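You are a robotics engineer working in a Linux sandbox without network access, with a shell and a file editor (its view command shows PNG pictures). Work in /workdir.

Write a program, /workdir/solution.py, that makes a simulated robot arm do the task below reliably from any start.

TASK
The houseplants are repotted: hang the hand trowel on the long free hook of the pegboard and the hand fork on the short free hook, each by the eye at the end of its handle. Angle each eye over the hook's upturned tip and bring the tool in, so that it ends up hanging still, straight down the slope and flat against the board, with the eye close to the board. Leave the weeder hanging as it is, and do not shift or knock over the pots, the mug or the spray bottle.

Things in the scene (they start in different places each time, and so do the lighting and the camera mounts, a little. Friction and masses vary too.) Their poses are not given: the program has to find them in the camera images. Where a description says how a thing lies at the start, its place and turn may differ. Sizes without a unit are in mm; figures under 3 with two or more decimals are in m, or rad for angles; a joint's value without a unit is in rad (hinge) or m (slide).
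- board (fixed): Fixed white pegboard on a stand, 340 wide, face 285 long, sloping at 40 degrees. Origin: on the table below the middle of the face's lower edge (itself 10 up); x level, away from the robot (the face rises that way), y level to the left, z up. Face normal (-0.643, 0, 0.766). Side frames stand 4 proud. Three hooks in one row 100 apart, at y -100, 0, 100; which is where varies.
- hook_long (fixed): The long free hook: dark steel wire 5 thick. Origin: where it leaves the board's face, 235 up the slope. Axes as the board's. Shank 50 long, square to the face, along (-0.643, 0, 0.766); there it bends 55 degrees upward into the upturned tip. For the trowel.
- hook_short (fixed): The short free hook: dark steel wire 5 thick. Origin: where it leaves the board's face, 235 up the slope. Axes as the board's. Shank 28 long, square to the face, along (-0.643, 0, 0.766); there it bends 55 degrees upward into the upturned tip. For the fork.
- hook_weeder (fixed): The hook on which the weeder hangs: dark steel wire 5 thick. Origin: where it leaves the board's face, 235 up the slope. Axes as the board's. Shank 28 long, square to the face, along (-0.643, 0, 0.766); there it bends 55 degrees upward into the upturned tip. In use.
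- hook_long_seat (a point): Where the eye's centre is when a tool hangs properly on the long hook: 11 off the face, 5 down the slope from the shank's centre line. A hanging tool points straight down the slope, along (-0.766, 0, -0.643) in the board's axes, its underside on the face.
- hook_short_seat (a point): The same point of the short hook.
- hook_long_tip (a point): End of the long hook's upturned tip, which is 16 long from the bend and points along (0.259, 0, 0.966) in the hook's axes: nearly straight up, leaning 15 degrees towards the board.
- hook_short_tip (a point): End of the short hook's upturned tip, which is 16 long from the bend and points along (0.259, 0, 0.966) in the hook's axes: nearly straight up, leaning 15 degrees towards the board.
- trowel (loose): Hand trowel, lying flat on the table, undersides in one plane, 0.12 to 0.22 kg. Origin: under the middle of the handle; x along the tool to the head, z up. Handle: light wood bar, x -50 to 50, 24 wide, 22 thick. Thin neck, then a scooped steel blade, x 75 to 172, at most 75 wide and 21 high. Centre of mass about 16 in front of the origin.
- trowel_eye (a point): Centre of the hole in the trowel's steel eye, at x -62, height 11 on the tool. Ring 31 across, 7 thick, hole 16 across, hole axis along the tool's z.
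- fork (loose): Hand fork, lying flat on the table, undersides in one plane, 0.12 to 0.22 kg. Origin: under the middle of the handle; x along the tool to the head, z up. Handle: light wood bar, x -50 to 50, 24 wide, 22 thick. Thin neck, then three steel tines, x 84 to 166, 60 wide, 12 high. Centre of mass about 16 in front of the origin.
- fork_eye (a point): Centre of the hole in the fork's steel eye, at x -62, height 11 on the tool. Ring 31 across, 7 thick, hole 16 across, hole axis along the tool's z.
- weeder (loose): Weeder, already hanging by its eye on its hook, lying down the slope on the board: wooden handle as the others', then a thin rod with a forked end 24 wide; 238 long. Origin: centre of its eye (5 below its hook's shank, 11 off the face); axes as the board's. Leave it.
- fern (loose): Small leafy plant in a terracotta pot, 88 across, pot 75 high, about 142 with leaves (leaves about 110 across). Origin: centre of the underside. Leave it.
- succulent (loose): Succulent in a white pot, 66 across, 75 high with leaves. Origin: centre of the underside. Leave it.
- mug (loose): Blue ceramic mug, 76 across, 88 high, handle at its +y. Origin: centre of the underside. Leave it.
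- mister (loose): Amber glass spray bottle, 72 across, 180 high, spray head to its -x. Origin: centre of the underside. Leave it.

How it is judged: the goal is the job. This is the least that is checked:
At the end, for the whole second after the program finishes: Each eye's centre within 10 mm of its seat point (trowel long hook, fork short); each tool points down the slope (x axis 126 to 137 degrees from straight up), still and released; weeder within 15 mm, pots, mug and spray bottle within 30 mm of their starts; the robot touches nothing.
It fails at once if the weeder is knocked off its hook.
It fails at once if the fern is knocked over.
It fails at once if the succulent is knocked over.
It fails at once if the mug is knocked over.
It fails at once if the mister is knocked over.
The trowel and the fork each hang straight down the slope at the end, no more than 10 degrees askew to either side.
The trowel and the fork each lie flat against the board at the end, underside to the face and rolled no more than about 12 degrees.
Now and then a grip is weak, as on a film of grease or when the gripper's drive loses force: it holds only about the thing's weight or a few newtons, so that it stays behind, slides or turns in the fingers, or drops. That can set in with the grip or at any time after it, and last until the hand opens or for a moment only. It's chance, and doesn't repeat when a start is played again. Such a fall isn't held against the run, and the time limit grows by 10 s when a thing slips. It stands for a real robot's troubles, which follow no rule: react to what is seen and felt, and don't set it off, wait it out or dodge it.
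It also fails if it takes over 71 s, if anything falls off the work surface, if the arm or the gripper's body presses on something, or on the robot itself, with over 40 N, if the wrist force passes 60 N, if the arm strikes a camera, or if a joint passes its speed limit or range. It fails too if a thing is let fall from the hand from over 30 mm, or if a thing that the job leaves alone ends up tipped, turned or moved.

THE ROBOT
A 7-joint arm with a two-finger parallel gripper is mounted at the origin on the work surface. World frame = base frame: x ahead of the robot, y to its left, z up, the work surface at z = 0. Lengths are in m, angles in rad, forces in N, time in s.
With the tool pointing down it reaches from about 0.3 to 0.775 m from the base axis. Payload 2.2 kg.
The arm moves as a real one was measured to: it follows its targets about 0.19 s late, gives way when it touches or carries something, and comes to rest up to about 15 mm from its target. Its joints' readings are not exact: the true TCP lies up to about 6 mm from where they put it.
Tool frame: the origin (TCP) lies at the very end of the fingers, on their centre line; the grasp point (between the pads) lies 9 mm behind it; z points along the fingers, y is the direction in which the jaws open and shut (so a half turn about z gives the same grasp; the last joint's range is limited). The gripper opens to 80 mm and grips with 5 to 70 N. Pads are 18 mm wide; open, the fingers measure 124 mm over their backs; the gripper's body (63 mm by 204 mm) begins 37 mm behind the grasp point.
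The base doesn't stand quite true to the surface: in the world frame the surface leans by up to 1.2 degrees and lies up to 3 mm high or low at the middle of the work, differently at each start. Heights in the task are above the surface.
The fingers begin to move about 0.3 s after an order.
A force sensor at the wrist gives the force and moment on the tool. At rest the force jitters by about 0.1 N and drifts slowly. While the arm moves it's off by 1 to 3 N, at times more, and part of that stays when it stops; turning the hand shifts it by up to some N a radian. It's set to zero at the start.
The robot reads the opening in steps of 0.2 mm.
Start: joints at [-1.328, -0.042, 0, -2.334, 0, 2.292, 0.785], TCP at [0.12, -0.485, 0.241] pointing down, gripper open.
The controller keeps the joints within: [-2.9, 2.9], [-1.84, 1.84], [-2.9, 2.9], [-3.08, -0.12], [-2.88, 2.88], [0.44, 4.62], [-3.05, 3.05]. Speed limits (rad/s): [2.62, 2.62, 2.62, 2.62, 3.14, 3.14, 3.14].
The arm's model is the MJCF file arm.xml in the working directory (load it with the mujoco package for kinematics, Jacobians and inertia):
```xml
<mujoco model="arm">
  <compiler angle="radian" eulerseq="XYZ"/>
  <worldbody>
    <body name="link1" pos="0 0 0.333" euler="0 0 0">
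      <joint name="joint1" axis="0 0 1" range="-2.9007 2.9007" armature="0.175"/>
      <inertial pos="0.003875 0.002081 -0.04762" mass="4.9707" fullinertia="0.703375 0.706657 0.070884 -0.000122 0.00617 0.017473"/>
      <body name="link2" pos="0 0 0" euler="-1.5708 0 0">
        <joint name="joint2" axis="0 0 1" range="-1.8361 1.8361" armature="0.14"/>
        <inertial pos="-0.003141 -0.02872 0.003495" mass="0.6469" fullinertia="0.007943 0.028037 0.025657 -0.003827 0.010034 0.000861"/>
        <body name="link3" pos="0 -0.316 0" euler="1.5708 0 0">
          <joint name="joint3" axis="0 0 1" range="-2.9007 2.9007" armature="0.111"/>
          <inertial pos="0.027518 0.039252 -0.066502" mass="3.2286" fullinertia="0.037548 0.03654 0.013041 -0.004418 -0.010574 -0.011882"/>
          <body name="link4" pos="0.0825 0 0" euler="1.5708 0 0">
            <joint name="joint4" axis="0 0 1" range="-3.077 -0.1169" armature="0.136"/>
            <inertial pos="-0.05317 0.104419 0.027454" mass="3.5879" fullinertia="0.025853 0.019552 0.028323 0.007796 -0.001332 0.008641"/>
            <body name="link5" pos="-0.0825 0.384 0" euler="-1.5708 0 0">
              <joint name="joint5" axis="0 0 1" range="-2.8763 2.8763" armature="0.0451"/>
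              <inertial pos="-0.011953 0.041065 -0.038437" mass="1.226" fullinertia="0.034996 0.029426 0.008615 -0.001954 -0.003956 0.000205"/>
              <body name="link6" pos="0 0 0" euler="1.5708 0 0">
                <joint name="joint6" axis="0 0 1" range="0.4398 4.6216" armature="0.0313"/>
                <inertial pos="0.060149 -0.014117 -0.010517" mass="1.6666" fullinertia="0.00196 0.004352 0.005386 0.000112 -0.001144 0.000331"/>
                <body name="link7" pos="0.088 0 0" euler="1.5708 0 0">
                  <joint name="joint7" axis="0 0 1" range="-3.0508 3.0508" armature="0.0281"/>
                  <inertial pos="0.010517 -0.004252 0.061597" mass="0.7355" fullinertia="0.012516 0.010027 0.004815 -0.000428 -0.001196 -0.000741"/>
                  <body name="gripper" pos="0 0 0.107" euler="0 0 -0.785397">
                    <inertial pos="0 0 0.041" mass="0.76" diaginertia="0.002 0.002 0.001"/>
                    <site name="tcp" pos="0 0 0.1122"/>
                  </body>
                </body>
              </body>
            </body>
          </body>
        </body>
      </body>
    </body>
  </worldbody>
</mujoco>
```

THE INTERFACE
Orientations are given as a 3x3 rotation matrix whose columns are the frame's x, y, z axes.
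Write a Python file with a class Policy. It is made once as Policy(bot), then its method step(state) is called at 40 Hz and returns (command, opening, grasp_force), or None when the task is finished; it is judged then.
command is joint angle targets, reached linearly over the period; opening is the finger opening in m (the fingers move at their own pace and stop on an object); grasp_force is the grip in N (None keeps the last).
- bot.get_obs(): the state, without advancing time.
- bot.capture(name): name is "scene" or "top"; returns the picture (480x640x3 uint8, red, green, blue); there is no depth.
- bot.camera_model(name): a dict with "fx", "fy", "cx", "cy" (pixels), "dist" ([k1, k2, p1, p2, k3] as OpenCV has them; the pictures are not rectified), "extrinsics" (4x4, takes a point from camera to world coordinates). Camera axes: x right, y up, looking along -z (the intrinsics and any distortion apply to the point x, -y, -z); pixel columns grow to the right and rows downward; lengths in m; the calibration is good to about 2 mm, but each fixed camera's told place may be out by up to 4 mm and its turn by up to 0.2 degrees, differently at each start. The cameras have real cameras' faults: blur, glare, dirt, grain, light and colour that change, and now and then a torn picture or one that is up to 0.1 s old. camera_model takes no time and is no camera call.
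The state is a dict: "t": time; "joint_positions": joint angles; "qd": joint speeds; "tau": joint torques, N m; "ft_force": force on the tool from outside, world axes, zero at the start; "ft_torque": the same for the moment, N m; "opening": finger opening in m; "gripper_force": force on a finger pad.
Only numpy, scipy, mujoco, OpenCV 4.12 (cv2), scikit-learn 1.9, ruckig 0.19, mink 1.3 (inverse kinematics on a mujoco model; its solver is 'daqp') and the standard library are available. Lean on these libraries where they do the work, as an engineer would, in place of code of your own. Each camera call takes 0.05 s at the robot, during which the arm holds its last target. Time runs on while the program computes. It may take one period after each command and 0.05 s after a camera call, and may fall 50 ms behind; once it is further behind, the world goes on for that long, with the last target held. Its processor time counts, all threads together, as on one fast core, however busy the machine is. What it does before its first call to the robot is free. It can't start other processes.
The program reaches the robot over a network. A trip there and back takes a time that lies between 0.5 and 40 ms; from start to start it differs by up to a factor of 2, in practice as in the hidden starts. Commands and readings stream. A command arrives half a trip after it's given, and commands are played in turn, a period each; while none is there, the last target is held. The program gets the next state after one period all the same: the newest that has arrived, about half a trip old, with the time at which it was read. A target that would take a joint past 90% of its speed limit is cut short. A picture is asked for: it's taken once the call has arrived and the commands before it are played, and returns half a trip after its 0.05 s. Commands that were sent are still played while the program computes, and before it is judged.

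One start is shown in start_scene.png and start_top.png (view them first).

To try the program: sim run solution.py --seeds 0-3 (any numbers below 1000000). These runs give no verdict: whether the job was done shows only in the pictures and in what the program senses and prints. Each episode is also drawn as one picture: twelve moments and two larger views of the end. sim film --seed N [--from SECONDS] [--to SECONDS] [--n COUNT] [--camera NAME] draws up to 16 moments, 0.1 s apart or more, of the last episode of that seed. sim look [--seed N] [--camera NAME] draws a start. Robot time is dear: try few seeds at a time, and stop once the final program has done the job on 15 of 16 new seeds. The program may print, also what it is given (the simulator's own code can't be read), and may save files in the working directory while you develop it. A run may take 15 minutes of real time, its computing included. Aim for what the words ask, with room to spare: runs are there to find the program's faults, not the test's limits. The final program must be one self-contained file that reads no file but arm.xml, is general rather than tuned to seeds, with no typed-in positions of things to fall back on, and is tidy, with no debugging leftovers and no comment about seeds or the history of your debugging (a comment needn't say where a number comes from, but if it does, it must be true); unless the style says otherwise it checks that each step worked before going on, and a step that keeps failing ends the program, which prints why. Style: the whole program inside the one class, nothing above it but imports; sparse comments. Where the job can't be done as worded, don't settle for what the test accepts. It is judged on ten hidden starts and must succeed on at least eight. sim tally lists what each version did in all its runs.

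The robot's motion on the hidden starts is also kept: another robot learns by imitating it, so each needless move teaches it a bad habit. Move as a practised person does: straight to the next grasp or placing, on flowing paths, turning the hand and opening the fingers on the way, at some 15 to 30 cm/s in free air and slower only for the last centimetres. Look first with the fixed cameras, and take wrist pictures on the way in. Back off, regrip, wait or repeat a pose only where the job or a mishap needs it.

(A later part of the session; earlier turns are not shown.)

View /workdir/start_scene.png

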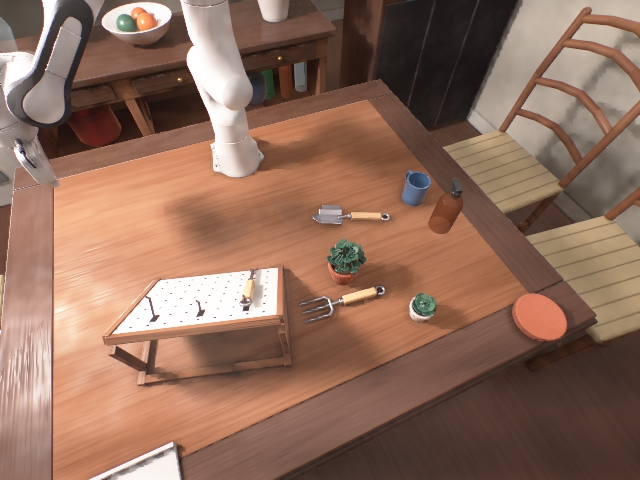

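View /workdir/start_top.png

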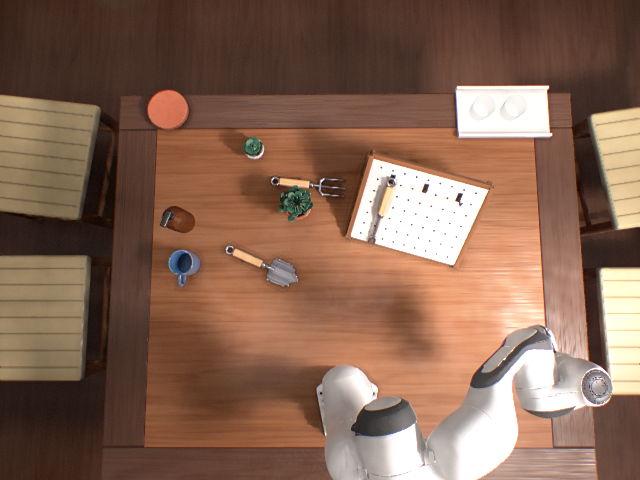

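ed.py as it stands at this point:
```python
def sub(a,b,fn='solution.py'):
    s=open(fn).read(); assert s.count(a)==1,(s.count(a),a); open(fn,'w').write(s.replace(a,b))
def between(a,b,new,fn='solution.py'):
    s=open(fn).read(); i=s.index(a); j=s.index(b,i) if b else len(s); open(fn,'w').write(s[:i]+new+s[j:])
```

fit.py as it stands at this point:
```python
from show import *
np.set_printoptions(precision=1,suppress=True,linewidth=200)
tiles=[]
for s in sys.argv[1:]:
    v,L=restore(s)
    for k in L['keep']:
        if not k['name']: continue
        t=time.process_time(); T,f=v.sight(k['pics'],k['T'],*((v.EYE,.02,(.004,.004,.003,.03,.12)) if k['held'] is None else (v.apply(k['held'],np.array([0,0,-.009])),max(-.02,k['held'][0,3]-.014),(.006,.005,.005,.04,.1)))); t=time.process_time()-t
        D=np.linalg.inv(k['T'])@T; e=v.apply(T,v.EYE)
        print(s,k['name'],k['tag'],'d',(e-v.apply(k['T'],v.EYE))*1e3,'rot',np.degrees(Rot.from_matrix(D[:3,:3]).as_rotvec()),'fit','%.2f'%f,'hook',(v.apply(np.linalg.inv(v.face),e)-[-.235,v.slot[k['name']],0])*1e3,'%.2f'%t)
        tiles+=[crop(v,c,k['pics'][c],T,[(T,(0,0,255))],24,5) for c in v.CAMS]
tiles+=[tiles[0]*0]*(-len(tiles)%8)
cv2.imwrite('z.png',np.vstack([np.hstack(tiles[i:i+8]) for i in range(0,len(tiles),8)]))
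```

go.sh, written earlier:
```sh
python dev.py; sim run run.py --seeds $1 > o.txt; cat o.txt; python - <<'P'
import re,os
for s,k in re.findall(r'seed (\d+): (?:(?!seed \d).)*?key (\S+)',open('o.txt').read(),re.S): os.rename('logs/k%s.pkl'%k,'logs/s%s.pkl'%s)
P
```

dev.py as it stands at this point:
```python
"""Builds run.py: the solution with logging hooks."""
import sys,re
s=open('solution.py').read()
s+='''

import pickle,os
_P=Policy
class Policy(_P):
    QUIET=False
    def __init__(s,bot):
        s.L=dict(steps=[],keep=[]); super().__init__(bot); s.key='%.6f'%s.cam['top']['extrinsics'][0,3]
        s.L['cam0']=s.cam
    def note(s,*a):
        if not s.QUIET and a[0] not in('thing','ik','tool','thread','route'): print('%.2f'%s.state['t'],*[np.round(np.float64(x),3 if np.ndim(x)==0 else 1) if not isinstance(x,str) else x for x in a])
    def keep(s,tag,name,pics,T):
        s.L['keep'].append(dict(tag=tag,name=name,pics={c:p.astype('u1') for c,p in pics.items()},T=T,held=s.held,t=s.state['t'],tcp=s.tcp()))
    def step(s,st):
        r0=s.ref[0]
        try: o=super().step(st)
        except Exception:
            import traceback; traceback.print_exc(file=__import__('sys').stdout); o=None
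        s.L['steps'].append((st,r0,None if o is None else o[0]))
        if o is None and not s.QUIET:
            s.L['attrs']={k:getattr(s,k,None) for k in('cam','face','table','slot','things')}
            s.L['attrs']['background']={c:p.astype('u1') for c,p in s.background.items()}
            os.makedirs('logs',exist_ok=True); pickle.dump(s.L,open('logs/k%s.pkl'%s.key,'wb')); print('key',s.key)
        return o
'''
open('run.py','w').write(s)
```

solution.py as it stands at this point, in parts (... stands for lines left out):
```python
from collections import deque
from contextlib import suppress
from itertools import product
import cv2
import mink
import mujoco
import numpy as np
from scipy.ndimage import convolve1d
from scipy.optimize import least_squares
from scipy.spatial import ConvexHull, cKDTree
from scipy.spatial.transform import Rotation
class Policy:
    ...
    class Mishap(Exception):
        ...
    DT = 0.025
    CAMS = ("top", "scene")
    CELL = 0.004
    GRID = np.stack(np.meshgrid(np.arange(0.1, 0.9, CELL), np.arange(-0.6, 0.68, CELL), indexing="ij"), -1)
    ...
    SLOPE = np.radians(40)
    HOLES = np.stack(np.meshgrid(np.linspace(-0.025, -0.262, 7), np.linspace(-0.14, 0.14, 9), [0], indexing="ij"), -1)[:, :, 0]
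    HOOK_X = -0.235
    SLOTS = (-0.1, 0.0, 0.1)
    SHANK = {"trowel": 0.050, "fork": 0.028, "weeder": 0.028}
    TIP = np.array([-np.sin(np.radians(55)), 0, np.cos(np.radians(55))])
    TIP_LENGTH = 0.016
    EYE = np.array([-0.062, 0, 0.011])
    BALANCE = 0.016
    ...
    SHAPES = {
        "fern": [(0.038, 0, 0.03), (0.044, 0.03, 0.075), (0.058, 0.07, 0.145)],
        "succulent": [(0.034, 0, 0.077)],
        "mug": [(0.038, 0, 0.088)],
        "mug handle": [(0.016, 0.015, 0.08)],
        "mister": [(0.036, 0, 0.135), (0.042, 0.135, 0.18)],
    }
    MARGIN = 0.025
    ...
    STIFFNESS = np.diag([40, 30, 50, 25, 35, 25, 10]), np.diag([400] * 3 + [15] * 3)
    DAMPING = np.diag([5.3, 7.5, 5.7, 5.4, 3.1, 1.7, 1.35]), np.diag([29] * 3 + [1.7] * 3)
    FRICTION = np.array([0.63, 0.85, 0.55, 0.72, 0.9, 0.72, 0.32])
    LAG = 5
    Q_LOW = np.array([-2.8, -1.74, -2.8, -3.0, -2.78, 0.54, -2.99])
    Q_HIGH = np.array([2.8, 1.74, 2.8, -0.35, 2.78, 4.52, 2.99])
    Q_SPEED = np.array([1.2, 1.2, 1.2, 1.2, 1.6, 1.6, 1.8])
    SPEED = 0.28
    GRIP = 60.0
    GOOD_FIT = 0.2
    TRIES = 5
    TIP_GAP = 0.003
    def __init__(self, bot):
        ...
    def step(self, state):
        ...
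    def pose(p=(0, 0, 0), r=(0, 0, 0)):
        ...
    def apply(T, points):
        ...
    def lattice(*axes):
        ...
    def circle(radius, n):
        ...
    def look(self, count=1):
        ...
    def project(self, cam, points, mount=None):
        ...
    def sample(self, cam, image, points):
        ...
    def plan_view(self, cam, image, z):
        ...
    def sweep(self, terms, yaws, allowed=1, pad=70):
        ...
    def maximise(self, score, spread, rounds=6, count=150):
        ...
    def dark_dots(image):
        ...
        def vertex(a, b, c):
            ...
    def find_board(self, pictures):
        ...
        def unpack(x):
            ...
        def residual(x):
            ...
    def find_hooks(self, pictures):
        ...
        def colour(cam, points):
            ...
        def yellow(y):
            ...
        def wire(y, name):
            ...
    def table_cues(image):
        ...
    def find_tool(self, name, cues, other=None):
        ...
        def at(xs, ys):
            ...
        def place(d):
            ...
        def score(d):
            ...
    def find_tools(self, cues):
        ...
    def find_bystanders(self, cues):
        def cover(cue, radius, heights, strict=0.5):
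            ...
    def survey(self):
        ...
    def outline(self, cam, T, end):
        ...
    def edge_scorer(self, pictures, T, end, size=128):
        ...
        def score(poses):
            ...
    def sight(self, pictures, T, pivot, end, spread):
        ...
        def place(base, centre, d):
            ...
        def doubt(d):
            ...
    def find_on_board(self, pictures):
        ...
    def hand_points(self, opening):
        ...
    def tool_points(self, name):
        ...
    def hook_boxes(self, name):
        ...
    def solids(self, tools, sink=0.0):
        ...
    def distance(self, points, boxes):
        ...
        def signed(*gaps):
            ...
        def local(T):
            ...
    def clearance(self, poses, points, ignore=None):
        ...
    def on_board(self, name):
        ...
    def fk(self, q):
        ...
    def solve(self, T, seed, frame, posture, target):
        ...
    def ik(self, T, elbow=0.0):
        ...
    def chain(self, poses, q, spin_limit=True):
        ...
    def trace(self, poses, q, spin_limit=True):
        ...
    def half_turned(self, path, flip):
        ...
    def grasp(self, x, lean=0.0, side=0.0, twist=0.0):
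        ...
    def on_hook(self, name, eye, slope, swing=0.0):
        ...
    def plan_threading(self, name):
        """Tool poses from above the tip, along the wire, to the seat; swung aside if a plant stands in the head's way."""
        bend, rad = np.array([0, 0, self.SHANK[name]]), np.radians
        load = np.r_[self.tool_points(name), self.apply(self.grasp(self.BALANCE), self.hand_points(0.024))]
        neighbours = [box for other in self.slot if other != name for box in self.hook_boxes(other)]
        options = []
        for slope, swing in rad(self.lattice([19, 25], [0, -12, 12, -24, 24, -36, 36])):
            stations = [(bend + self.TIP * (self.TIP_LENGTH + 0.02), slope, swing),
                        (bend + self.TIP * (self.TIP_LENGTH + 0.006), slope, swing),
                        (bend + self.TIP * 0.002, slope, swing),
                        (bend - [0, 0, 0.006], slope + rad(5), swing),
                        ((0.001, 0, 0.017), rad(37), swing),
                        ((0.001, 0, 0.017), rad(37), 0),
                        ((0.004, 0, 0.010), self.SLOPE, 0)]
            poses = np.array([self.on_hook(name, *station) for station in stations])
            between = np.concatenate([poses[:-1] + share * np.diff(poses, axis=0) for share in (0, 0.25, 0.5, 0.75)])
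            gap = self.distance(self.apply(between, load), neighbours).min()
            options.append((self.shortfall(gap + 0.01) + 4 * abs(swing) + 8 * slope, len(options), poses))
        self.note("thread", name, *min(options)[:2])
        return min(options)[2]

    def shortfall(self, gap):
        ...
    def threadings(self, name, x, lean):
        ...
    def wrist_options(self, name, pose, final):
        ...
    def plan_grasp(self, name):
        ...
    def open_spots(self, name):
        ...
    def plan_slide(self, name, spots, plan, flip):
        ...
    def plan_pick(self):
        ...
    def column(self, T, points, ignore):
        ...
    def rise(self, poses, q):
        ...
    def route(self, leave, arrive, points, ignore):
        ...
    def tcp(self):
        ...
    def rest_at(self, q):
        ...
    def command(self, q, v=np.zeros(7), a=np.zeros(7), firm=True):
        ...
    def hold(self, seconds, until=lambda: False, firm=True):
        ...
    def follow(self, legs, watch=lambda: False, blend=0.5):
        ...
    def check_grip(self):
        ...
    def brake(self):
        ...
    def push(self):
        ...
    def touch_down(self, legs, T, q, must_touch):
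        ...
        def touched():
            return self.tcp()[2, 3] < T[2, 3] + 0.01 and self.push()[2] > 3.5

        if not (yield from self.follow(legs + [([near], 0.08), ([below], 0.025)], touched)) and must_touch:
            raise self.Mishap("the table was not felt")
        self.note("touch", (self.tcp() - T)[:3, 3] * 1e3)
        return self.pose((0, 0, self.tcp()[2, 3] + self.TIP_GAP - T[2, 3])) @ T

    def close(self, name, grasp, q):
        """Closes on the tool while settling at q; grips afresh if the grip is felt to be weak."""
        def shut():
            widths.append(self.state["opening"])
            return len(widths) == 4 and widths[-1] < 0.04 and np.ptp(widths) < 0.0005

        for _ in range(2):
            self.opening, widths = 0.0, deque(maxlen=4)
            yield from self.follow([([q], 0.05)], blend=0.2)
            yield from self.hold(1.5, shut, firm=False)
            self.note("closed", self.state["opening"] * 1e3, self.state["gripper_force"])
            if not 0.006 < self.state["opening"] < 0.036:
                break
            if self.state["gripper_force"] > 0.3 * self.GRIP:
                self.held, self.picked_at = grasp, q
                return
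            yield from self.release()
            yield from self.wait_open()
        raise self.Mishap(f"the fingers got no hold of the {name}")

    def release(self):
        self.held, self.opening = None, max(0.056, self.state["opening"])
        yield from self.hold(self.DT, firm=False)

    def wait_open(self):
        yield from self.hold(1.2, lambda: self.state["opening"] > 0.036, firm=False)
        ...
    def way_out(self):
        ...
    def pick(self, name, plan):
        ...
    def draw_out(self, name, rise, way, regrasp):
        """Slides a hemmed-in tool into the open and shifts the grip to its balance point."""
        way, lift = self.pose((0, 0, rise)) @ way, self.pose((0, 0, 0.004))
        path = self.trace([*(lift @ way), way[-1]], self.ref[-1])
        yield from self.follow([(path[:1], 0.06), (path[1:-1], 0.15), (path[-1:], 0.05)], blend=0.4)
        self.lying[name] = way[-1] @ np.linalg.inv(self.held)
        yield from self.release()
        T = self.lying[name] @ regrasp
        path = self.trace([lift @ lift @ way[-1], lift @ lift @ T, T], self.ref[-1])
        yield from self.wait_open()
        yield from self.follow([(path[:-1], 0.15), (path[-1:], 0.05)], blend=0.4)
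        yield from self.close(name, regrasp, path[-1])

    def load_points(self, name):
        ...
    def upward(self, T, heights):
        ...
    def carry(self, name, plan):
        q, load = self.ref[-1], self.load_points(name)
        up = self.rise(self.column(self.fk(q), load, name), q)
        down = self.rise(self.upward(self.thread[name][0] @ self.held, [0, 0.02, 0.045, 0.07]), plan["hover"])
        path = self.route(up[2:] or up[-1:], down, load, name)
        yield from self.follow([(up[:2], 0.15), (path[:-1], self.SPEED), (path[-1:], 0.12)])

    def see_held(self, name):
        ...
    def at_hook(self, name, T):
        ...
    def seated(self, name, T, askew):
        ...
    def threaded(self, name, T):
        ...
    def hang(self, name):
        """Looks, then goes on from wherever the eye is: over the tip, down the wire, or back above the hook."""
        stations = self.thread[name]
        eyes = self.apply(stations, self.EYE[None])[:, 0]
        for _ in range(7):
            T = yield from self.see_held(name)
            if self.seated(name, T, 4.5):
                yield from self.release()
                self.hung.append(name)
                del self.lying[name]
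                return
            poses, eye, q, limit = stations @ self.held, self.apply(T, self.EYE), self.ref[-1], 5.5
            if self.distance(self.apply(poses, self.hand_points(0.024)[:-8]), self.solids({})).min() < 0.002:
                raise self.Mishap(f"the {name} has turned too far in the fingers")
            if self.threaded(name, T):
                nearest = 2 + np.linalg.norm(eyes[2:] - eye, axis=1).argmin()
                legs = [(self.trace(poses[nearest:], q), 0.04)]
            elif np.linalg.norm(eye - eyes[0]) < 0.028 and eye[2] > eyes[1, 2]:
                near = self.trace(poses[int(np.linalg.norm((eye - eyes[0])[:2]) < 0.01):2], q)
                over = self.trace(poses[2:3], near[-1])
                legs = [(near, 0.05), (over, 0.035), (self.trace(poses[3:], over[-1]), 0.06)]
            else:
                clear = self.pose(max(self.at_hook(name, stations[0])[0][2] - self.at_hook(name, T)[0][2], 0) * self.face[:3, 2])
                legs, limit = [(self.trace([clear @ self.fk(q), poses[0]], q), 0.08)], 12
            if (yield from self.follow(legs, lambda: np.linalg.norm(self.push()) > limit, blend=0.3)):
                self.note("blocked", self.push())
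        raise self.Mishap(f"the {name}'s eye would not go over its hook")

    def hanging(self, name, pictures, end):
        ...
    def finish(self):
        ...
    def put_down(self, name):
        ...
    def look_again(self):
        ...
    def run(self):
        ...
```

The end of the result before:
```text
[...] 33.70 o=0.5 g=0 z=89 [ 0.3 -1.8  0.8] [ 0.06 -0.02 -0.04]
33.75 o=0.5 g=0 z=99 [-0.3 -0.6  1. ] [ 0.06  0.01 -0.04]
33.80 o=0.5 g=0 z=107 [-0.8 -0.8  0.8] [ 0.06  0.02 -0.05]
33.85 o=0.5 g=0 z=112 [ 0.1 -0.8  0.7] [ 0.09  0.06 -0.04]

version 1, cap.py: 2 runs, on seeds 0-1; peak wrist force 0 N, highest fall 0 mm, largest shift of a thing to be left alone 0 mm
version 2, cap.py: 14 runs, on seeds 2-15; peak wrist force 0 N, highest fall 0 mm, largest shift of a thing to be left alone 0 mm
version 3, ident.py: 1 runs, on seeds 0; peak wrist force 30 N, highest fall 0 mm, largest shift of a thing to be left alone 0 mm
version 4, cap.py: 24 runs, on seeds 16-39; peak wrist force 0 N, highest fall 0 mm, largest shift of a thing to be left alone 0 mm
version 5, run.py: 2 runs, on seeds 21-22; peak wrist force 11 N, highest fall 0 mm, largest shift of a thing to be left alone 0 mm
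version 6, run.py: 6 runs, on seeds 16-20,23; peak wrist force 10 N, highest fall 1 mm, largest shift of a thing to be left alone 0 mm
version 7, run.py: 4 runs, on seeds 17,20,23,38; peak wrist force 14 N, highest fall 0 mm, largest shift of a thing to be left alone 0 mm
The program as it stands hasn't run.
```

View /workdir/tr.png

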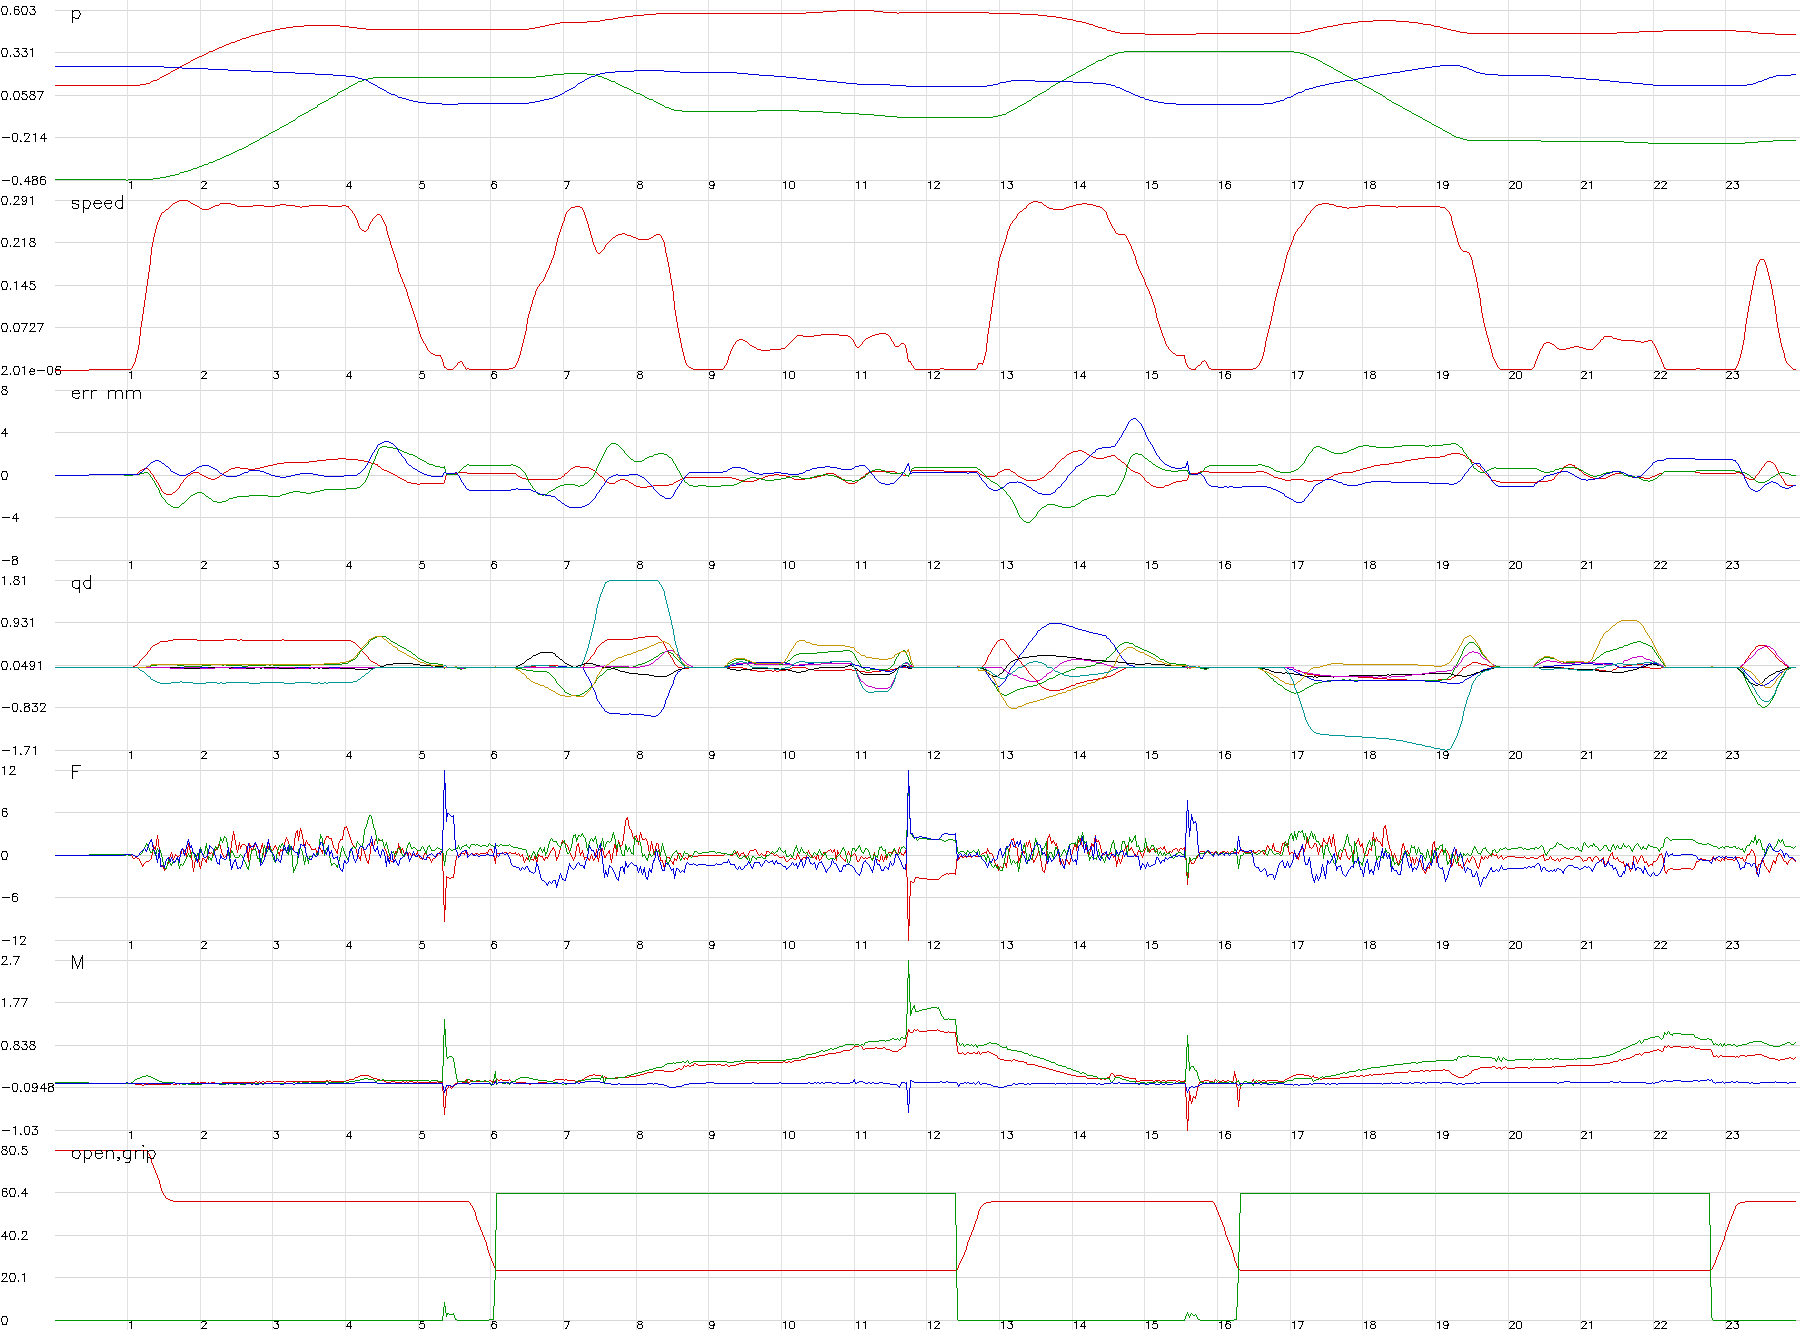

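```bash
cd /workdir; cat > e3.py <<'E'
from ed import *
between('    def close(self','    def release','''    def weak(self):
        return self.state["gripper_force"] < 0.4 * self.GRIP

    def close(self, name, grasp, q):
        """Closes on the tool while settling at q."""
        def shut():
            widths.append(self.state["opening"])
            return len(widths) == 4 and widths[-1] < 0.04 and np.ptp(widths) < 0.0005

        self.opening, widths = 0.0, deque(maxlen=4)
        yield from self.follow([([q], 0.05)], blend=0.2)
        yield from self.hold(1.5, shut, firm=False)
        self.note("closed", self.state["opening"] * 1e3, self.state["gripper_force"])
        if not 0.006 < self.state["opening"] < 0.036:
            raise self.Mishap(f"the fingers got no hold of the {name}")
        self.held, self.picked_at = grasp, q

    def move_off(self, name, legs, blend=0.5):
        """Follows the legs with a tool just gripped; grips afresh if it is felt to give before the tool has moved."""
        grasp, q, start = self.held, self.picked_at, self.tcp()

        def giving():
            return self.weak() and np.linalg.norm((self.tcp() - start)[:3, 3]) < 0.008

        for _ in range(3):
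            if not (yield from self.follow(legs, giving, blend)):
                return
            self.note("regrip")
            yield from self.release()
            yield from self.follow([([q], 0.05)], blend=0.2)
            yield from self.wait_open()
            yield from self.close(name, grasp, q)
        yield from self.release()
        raise self.Mishap(f"the grip on the {name} stays weak")

''')
sub('yield from self.follow([(path[:1], 0.06), (path[1:-1], 0.15), (path[-1:], 0.05)], blend=0.4)','yield from self.move_off(name, [(path[:1], 0.06), (path[1:-1], 0.15), (path[-1:], 0.05)], blend=0.4)')
sub('yield from self.follow([(up[:2], 0.15)','yield from self.move_off(name, [(up[:2], 0.15)')
sub('''    def weak(self):
        return self.state["gripper_force"] < 0.4 * self.GRIP

''','')
sub('return self.weak() and','return self.state["gripper_force"] < 0.4 * self.GRIP and')
sub('''                legs = [(near, 0.05), (over, 0.035), (self.trace(poses[3:], over[-1]), 0.06)]''','''                down = self.trace(poses[3:], over[-1])
                legs = [(near, 0.05), (over, 0.035), (down[:-1], 0.06), (down[-1:], 0.03)]''')
sub('(0.004, 0, 0.010), self.SLOPE','(0.0035, 0, 0.011), self.SLOPE')
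sub("        s.L['steps'].append(","""        f=FAULT.get(s.key)
        if f and o is not None and s.held is not None and s.lying and not getattr(s,'done',0):
            n=getattr(s,'cur',None); T=s.tcp()@np.linalg.inv(s.held); e=s.at_hook(n,T)[0]
            if eval(f[1],dict(e=e,T=T,np=np,n=n,L=s.SHANK[n])): s.done=st['t']; print('INJECT',st['t'],e)
        if f and o is not None and getattr(s,'done',0):
            if f[0]=='drop' and st['t']<s.done+.3: o=(o[0],.045,o[2])
            if f[0]=='turn' and st['t']<s.done+f[2]: o=(o[0],.0236+f[3],5.)
        s.L['steps'].append(""",'dev.py')
sub("    def step(s,st):","""    def pick(s,name,plan):
        s.cur=name; return super().pick(name,plan)
    def look_again(s):
        yield from super().look_again()
        s.L['keep'].append(dict(tag='again',name='',pics=s.L['keep'][-1]['pics'],lying=dict(s.lying),t=s.state['t']))
    def step(s,st):""",'dev.py')
sub("open('run.py','w').write(s)","""import pickle,os
F=eval(os.environ.get('FAULT','{}'))
s+='\\nFAULT=%r\\n'%{'%.6f'%pickle.load(open('caps/s%d.pkl'%k,'rb'))['top_m']['extrinsics'][0,3]:v for k,v in F.items()}
open('run.py','w').write(s)""",'dev.py')
E
python e3.py; export OMP_NUM_THREADS=1; FAULT="{24:('drop','T[2,3]>.08'),21:('drop','np.hypot(e[0]+.03,e[1])<.05'),22:('drop','e[2]<L+.022 and abs(e[1])<.02'),28:('drop','e[2]<L-.004 and abs(e[1])<.02')}" bash go.sh 21,22,24,28
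```

```text
seed 21: ran (28.33 s, 1.24 s of it while the program computed)
  peaks (forces smoothed over 0.04 s; joint_speed as a share of its limit): {'wrist_N': 11.48, 'joint_speed': 0.31}
  printed:
    0.00 grasp trowel 0.016 0.0 0.0 0.0 0.0 0.0 0.027
    5.17 touch [-0.2  1.  -1.1]
    5.94 closed 23.634 59.913
    INJECT 8.3917 [-0.05267235 -0.03877412  0.09246377]
    9.18 seen trowel 0.223 [-45.3  44.9  29.5] [ -1.4  -5.4 136.8] [-0.2 34.2 -0.5]
    9.2 s: the trowel has turned too far in the fingers
    10.1 s: the tool slipped from the fingers
    12.72 hung trowel 0.329 [6.9 1.5 9.4] [ 0.   1.2 -3.3]
    12.72 hung fork 0.017 [ 5.9  3.3 10.8] [ 0.  -0.1 -0.4]
    12.72 grasp fork 0.016 0.0 0.0 0.0 0.0 0.0 0.046
    18.07 touch [-0.6  0.3 -2.7]
    18.85 closed 23.634 59.961
    22.91 seen fork 0.359 [1.7 5.5 0.4] [-28.6  -4.3  50.6] [ -0.1 -21.1   0.6]
    25.37 seen fork 0.352 [-2.  -2.5  1.3] [ 2.5  3.7 12.8] [-0.1  0.7 -0.4]
    26.87 hung trowel 0.293 [6.1 2.7 8.6] [ 0.   0.6 -5.1]
    26.87 hung fork 0.296 [6.3 2.3 8.8] [ 0.   0.4 -0.9]
    Both tools are hanging.
    key 0.382725
seed 22: ran (29.21 s, 0.92 s of it while the program computed)
  peaks (forces smoothed over 0.04 s; joint_speed as a share of its limit): {'wrist_N': 10.44, 'joint_speed': 0.57}
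  printed:
    0.00 grasp trowel 0.016 0.0 0.0 0.0 0.0 0.0 0.034
    6.73 touch [-0.9  0.5 -0.8]
    7.51 closed 23.634 59.872
    INJECT 11.6583 [-0.02900447  0.00081934  0.07179883]
    11.94 seen trowel 0.314 [-0.6  3.   0.4] [-27.6  -1.9  72.8] [ -0.  -21.4   0.2]
    13.1 s: the tool slipped from the fingers
    15.84 hung trowel 0.364 [ 4.9 -1.6 10.9] [0.  0.7 0.3]
    15.84 hung fork 0.021 [2.1 1.8 8.8] [0.  0.  1.3]
    15.84 grasp fork 0.016 0.0 0.0 0.0 0.125 0.125 0.023
    20.17 touch [-0.2  0.6 -1.7]
    20.94 closed 23.634 59.848
    23.77 seen fork 0.311 [-3.9  4.4 -0.4] [-25.5  -2.1  52.2] [ -0.1 -20.6   0.3]
    26.19 seen fork 0.307 [-3.2 -2.9 -3.2] [ 7.4  3.6 10.5] [-0.2  0.5 -0.3]
    27.69 hung trowel 0.36 [5.7 1.8 9.6] [ 0.   0.3 -3.6]
    27.69 hung fork 0.353 [ 5.9  0.9 10.4] [0.  0.3 0.7]
    Both tools are hanging.
    key 0.341373
seed 24: ran (43.81 s, 0.74 s of it while the program computed)
  peaks (forces smoothed over 0.04 s; joint_speed as a share of its limit): {'wrist_N': 11.39, 'joint_speed': 0.56}
  printed:
    0.00 grasp trowel 0.016 0.0 0.0 0.0 0.0 0.0 0.047
    6.12 touch [-1.1  0.8  1.7]
    6.90 closed 23.634 59.913
    INJECT 7.675 [ 0.3562464  -0.76725053  0.2102719 ]
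    9.1 s: the tool slipped from the fingers
    13.32 hung trowel 0.053 [ 1.4 -1.   1.9] [-0.  -0.6 -1.4]
    13.32 hung fork 0.053 [ 0.9 -0.4  2.9] [-0.  -0.5 -0.8]
    13.32 grasp trowel 0.016 0.0 0.0 0.0 0.0 0.0 0.031
    18.89 touch [-1.   0.5  1.8]
    19.67 closed 23.634 59.901
    24.10 seen trowel 0.398 [-2.9  7.8 -1.1] [-22.6  -4.7  74.2] [ -0.  -21.3   0.1]
    26.86 seen trowel 0.339 [-4.2 -4.3 -0.2] [ 5.4  5.4 12.4] [ 0.1  0.1 -0.4]
    26.88 grasp fork 0.016 0.0 0.0 0.0 0.0 0.0 0.1
    30.92 touch [-0.5  0.8  1.2]
    31.69 closed 23.634 59.432
    34.21 seen fork 0.322 [ 0.1  6.2 -0.7] [-26.9  -4.6  50.5] [ -0.1 -22.1   0.6]
    36.67 seen fork 0.34 [-6.4 -3.3 -7.4] [11.3  5.9  8.9] [ 0.2  0.3 -0.5]
    38.43 seen fork 0.346 [6.  3.7 2.1] [-28.   -5.3  48.6] [ -0.3 -21.7   0.5]
    40.46 blocked [-4.6  1.3  3.3]
    40.77 seen fork 0.365 [ 0.4 -6.5 -9.8] [3.5 6.3 5.9] [ 0.2 -1.   0.2]
    42.27 hung trowel 0.359 [6.4 4.8 9.4] [ 0.   0.2 -2.5]
    42.27 hung fork 0.361 [ 3.5 -0.5 11.5] [-0.   0.3  2.3]
    Both tools are hanging.
    key 0.326314
seed 28: ran (26.42 s, 0.57 s of it while the program computed)
  peaks (forces smoothed over 0.04 s; joint_speed as a share of its limit): {'wrist_N': 12.97, 'joint_speed': 0.57}
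  printed:
    0.00 grasp trowel 0.016 0.0 0.0 0.0 0.0 0.0 0.064
    5.41 touch [-0.9  1.6  1.6]
    6.18 closed 23.634 59.927
    9.95 seen trowel 0.375 [-3.7  7.9 -3.8] [-20.6  -6.1  72. ] [ -0.1 -21.9   0.4]
    INJECT 11.175 [-0.00029704 -0.00014553  0.0459577 ]
    12.10 blocked [-10.8   6.9  10.8]
    12.42 seen trowel 0.337 [ -0.1  -1.5 -10.6] [ 5.9  1.  10.2] [0.2 0.7 0.4]
    12.44 grasp fork -0.012 0.0 -0.008 0.0 1.752 1.752 0.023
    16.52 touch [-0.4  0.1  0.9]
    17.54 closed 23.634 59.713
    21.10 seen fork 0.268 [-0.9  4.8 -5.2] [-22.4  -4.1  46. ] [ -0.  -21.5   0.3]
    23.39 seen fork 0.319 [-4.5 -0.1  0.4] [ 6.7  2.3 14.9] [ 0.3 -0.3  0.1]
    24.89 hung trowel 0.314 [ 5.3 -1.2 10.5] [ 0.   0.6 -3.4]
    24.89 hung fork 0.309 [ 3.5 -1.  11.8] [-0.   0.7  3.7]
    Both tools are hanging.
    key 0.338379
seed 21 drawn, picture: /workdir/pics/film_57_21.png
seed 22 drawn, picture: /workdir/pics/film_57_22.png
seed 24 drawn, picture: /workdir/pics/film_57_24.png
seed 28 drawn, picture: /workdir/pics/film_57_28.png
4 run
```

```bash
cd /workdir; python fit.py 24 28 22
```

View /workdir/z.png

```text
24 trowel hung d [ 1.4 -1.1 -3.3] rot [-0.  -0.  -0.1] fit 0.04 hook [5.8 0.4 7.3] 0.08
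24 fork hung d [ 1.6 -1.  -2.2] rot [-0.   0.1 -0.4] fit 0.04 hook [5.  0.3 8.1] 0.07
24 trowel held d [-2.9  7.8 -1.4] rot [-0.  -0.1  0.5] fit 0.40 hook [-22.5  -4.6  74. ] 0.10
24 trowel held d [-4.5 -4.5 -0.4] rot [-0.  -0.4 -1.9] fit 0.34 hook [ 5.6  5.7 12.4] 0.10
24 fork held d [0.7 6.9 0.8] rot [ 0.  -0.4  2. ] fit 0.32 hook [-28.   -5.6  51.5] 0.09
24 fork held d [-6.5 -3.4 -7.3] rot [-0.  -0.1 -1.7] fit 0.34 hook [11.2  6.   9.1] 0.09
24 fork held d [ 8.5  2.2 -4. ] rot [ 0.  -0.6  3.2] fit 0.36 hook [-26.3  -4.9  41.9] 0.10
24 fork held d [ 0.5 -6.3 -9.7] rot [ 0.  -1.2  1.1] fit 0.37 hook [3.4 6.1 6. ] 0.08
24 trowel hung d [-2.2 -4.2 -2.2] rot [ 0.   0.2 -2.5] fit 0.36 hook [6.4 4.8 9.4] 0.05
24 fork hung d [0.9 0.1 1.4] rot [-0.   0.4  2.2] fit 0.36 hook [ 3.5 -0.5 11.6] 0.06
28 trowel held d [-3.6  8.2 -3.7] rot [-0.  -0.5  1.2] fit 0.38 hook [-20.6  -6.5  72.1] 0.07
28 trowel held d [  0.1  -1.3 -10.6] rot [-0.   1.3  1. ] fit 0.34 hook [ 5.8  0.8 10.2] 0.08
28 fork held d [-0.8  4.9 -5.4] rot [-0.  -0.1  1.6] fit 0.27 hook [-22.3  -4.2  45.8] 0.07
28 fork held d [-4.6 -0.3  0.2] rot [-0.  -0.3 -0.4] fit 0.32 hook [ 6.8  2.5 14.7] 0.07
28 trowel hung d [ 0.6  0.9 -0.3] rot [ 0.   0.7 -3.7] fit 0.31 hook [ 5.  -1.1 10.7] 0.06
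28 fork hung d [0.9 0.6 1.3] rot [-0.   0.6  3.7] fit 0.31 hook [ 3.8 -0.9 11.7] 0.06
22 trowel held d [-0.5  3.1  0.6] rot [ 0.  -0.3  0.6] fit 0.31 hook [-27.8  -2.   72.8] 0.08
22 trowel hung d [ 0.4  1.3 -0.5] rot [-0.  -0.  -0.7] fit 0.37 hook [ 5.4 -1.3 10.7] 0.06
22 fork hung d [ 2.9 -2.9  0.6] rot [-0.   0.1  1.7] fit 0.02 hook [1.7 1.7 9.1] 0.06
22 fork held d [-3.8  4.7 -0.6] rot [0.  0.8 1.5] fit 0.31 hook [-25.3  -2.4  52. ] 0.07
22 fork held d [-3.1 -2.8 -2.9] rot [ 0.   0.5 -0.3] fit 0.31 hook [ 7.1  3.5 10.7] 0.07
22 trowel hung d [-0.2 -1.5 -1.2] rot [ 0.   0.2 -3.5] fit 0.36 hook [5.5 1.4 9.9] 0.06
22 fork hung d [-0.6 -0.7 -0.9] rot [0.  0.3 0.5] fit 0.35 hook [ 5.8  0.9 10.5] 0.06
```

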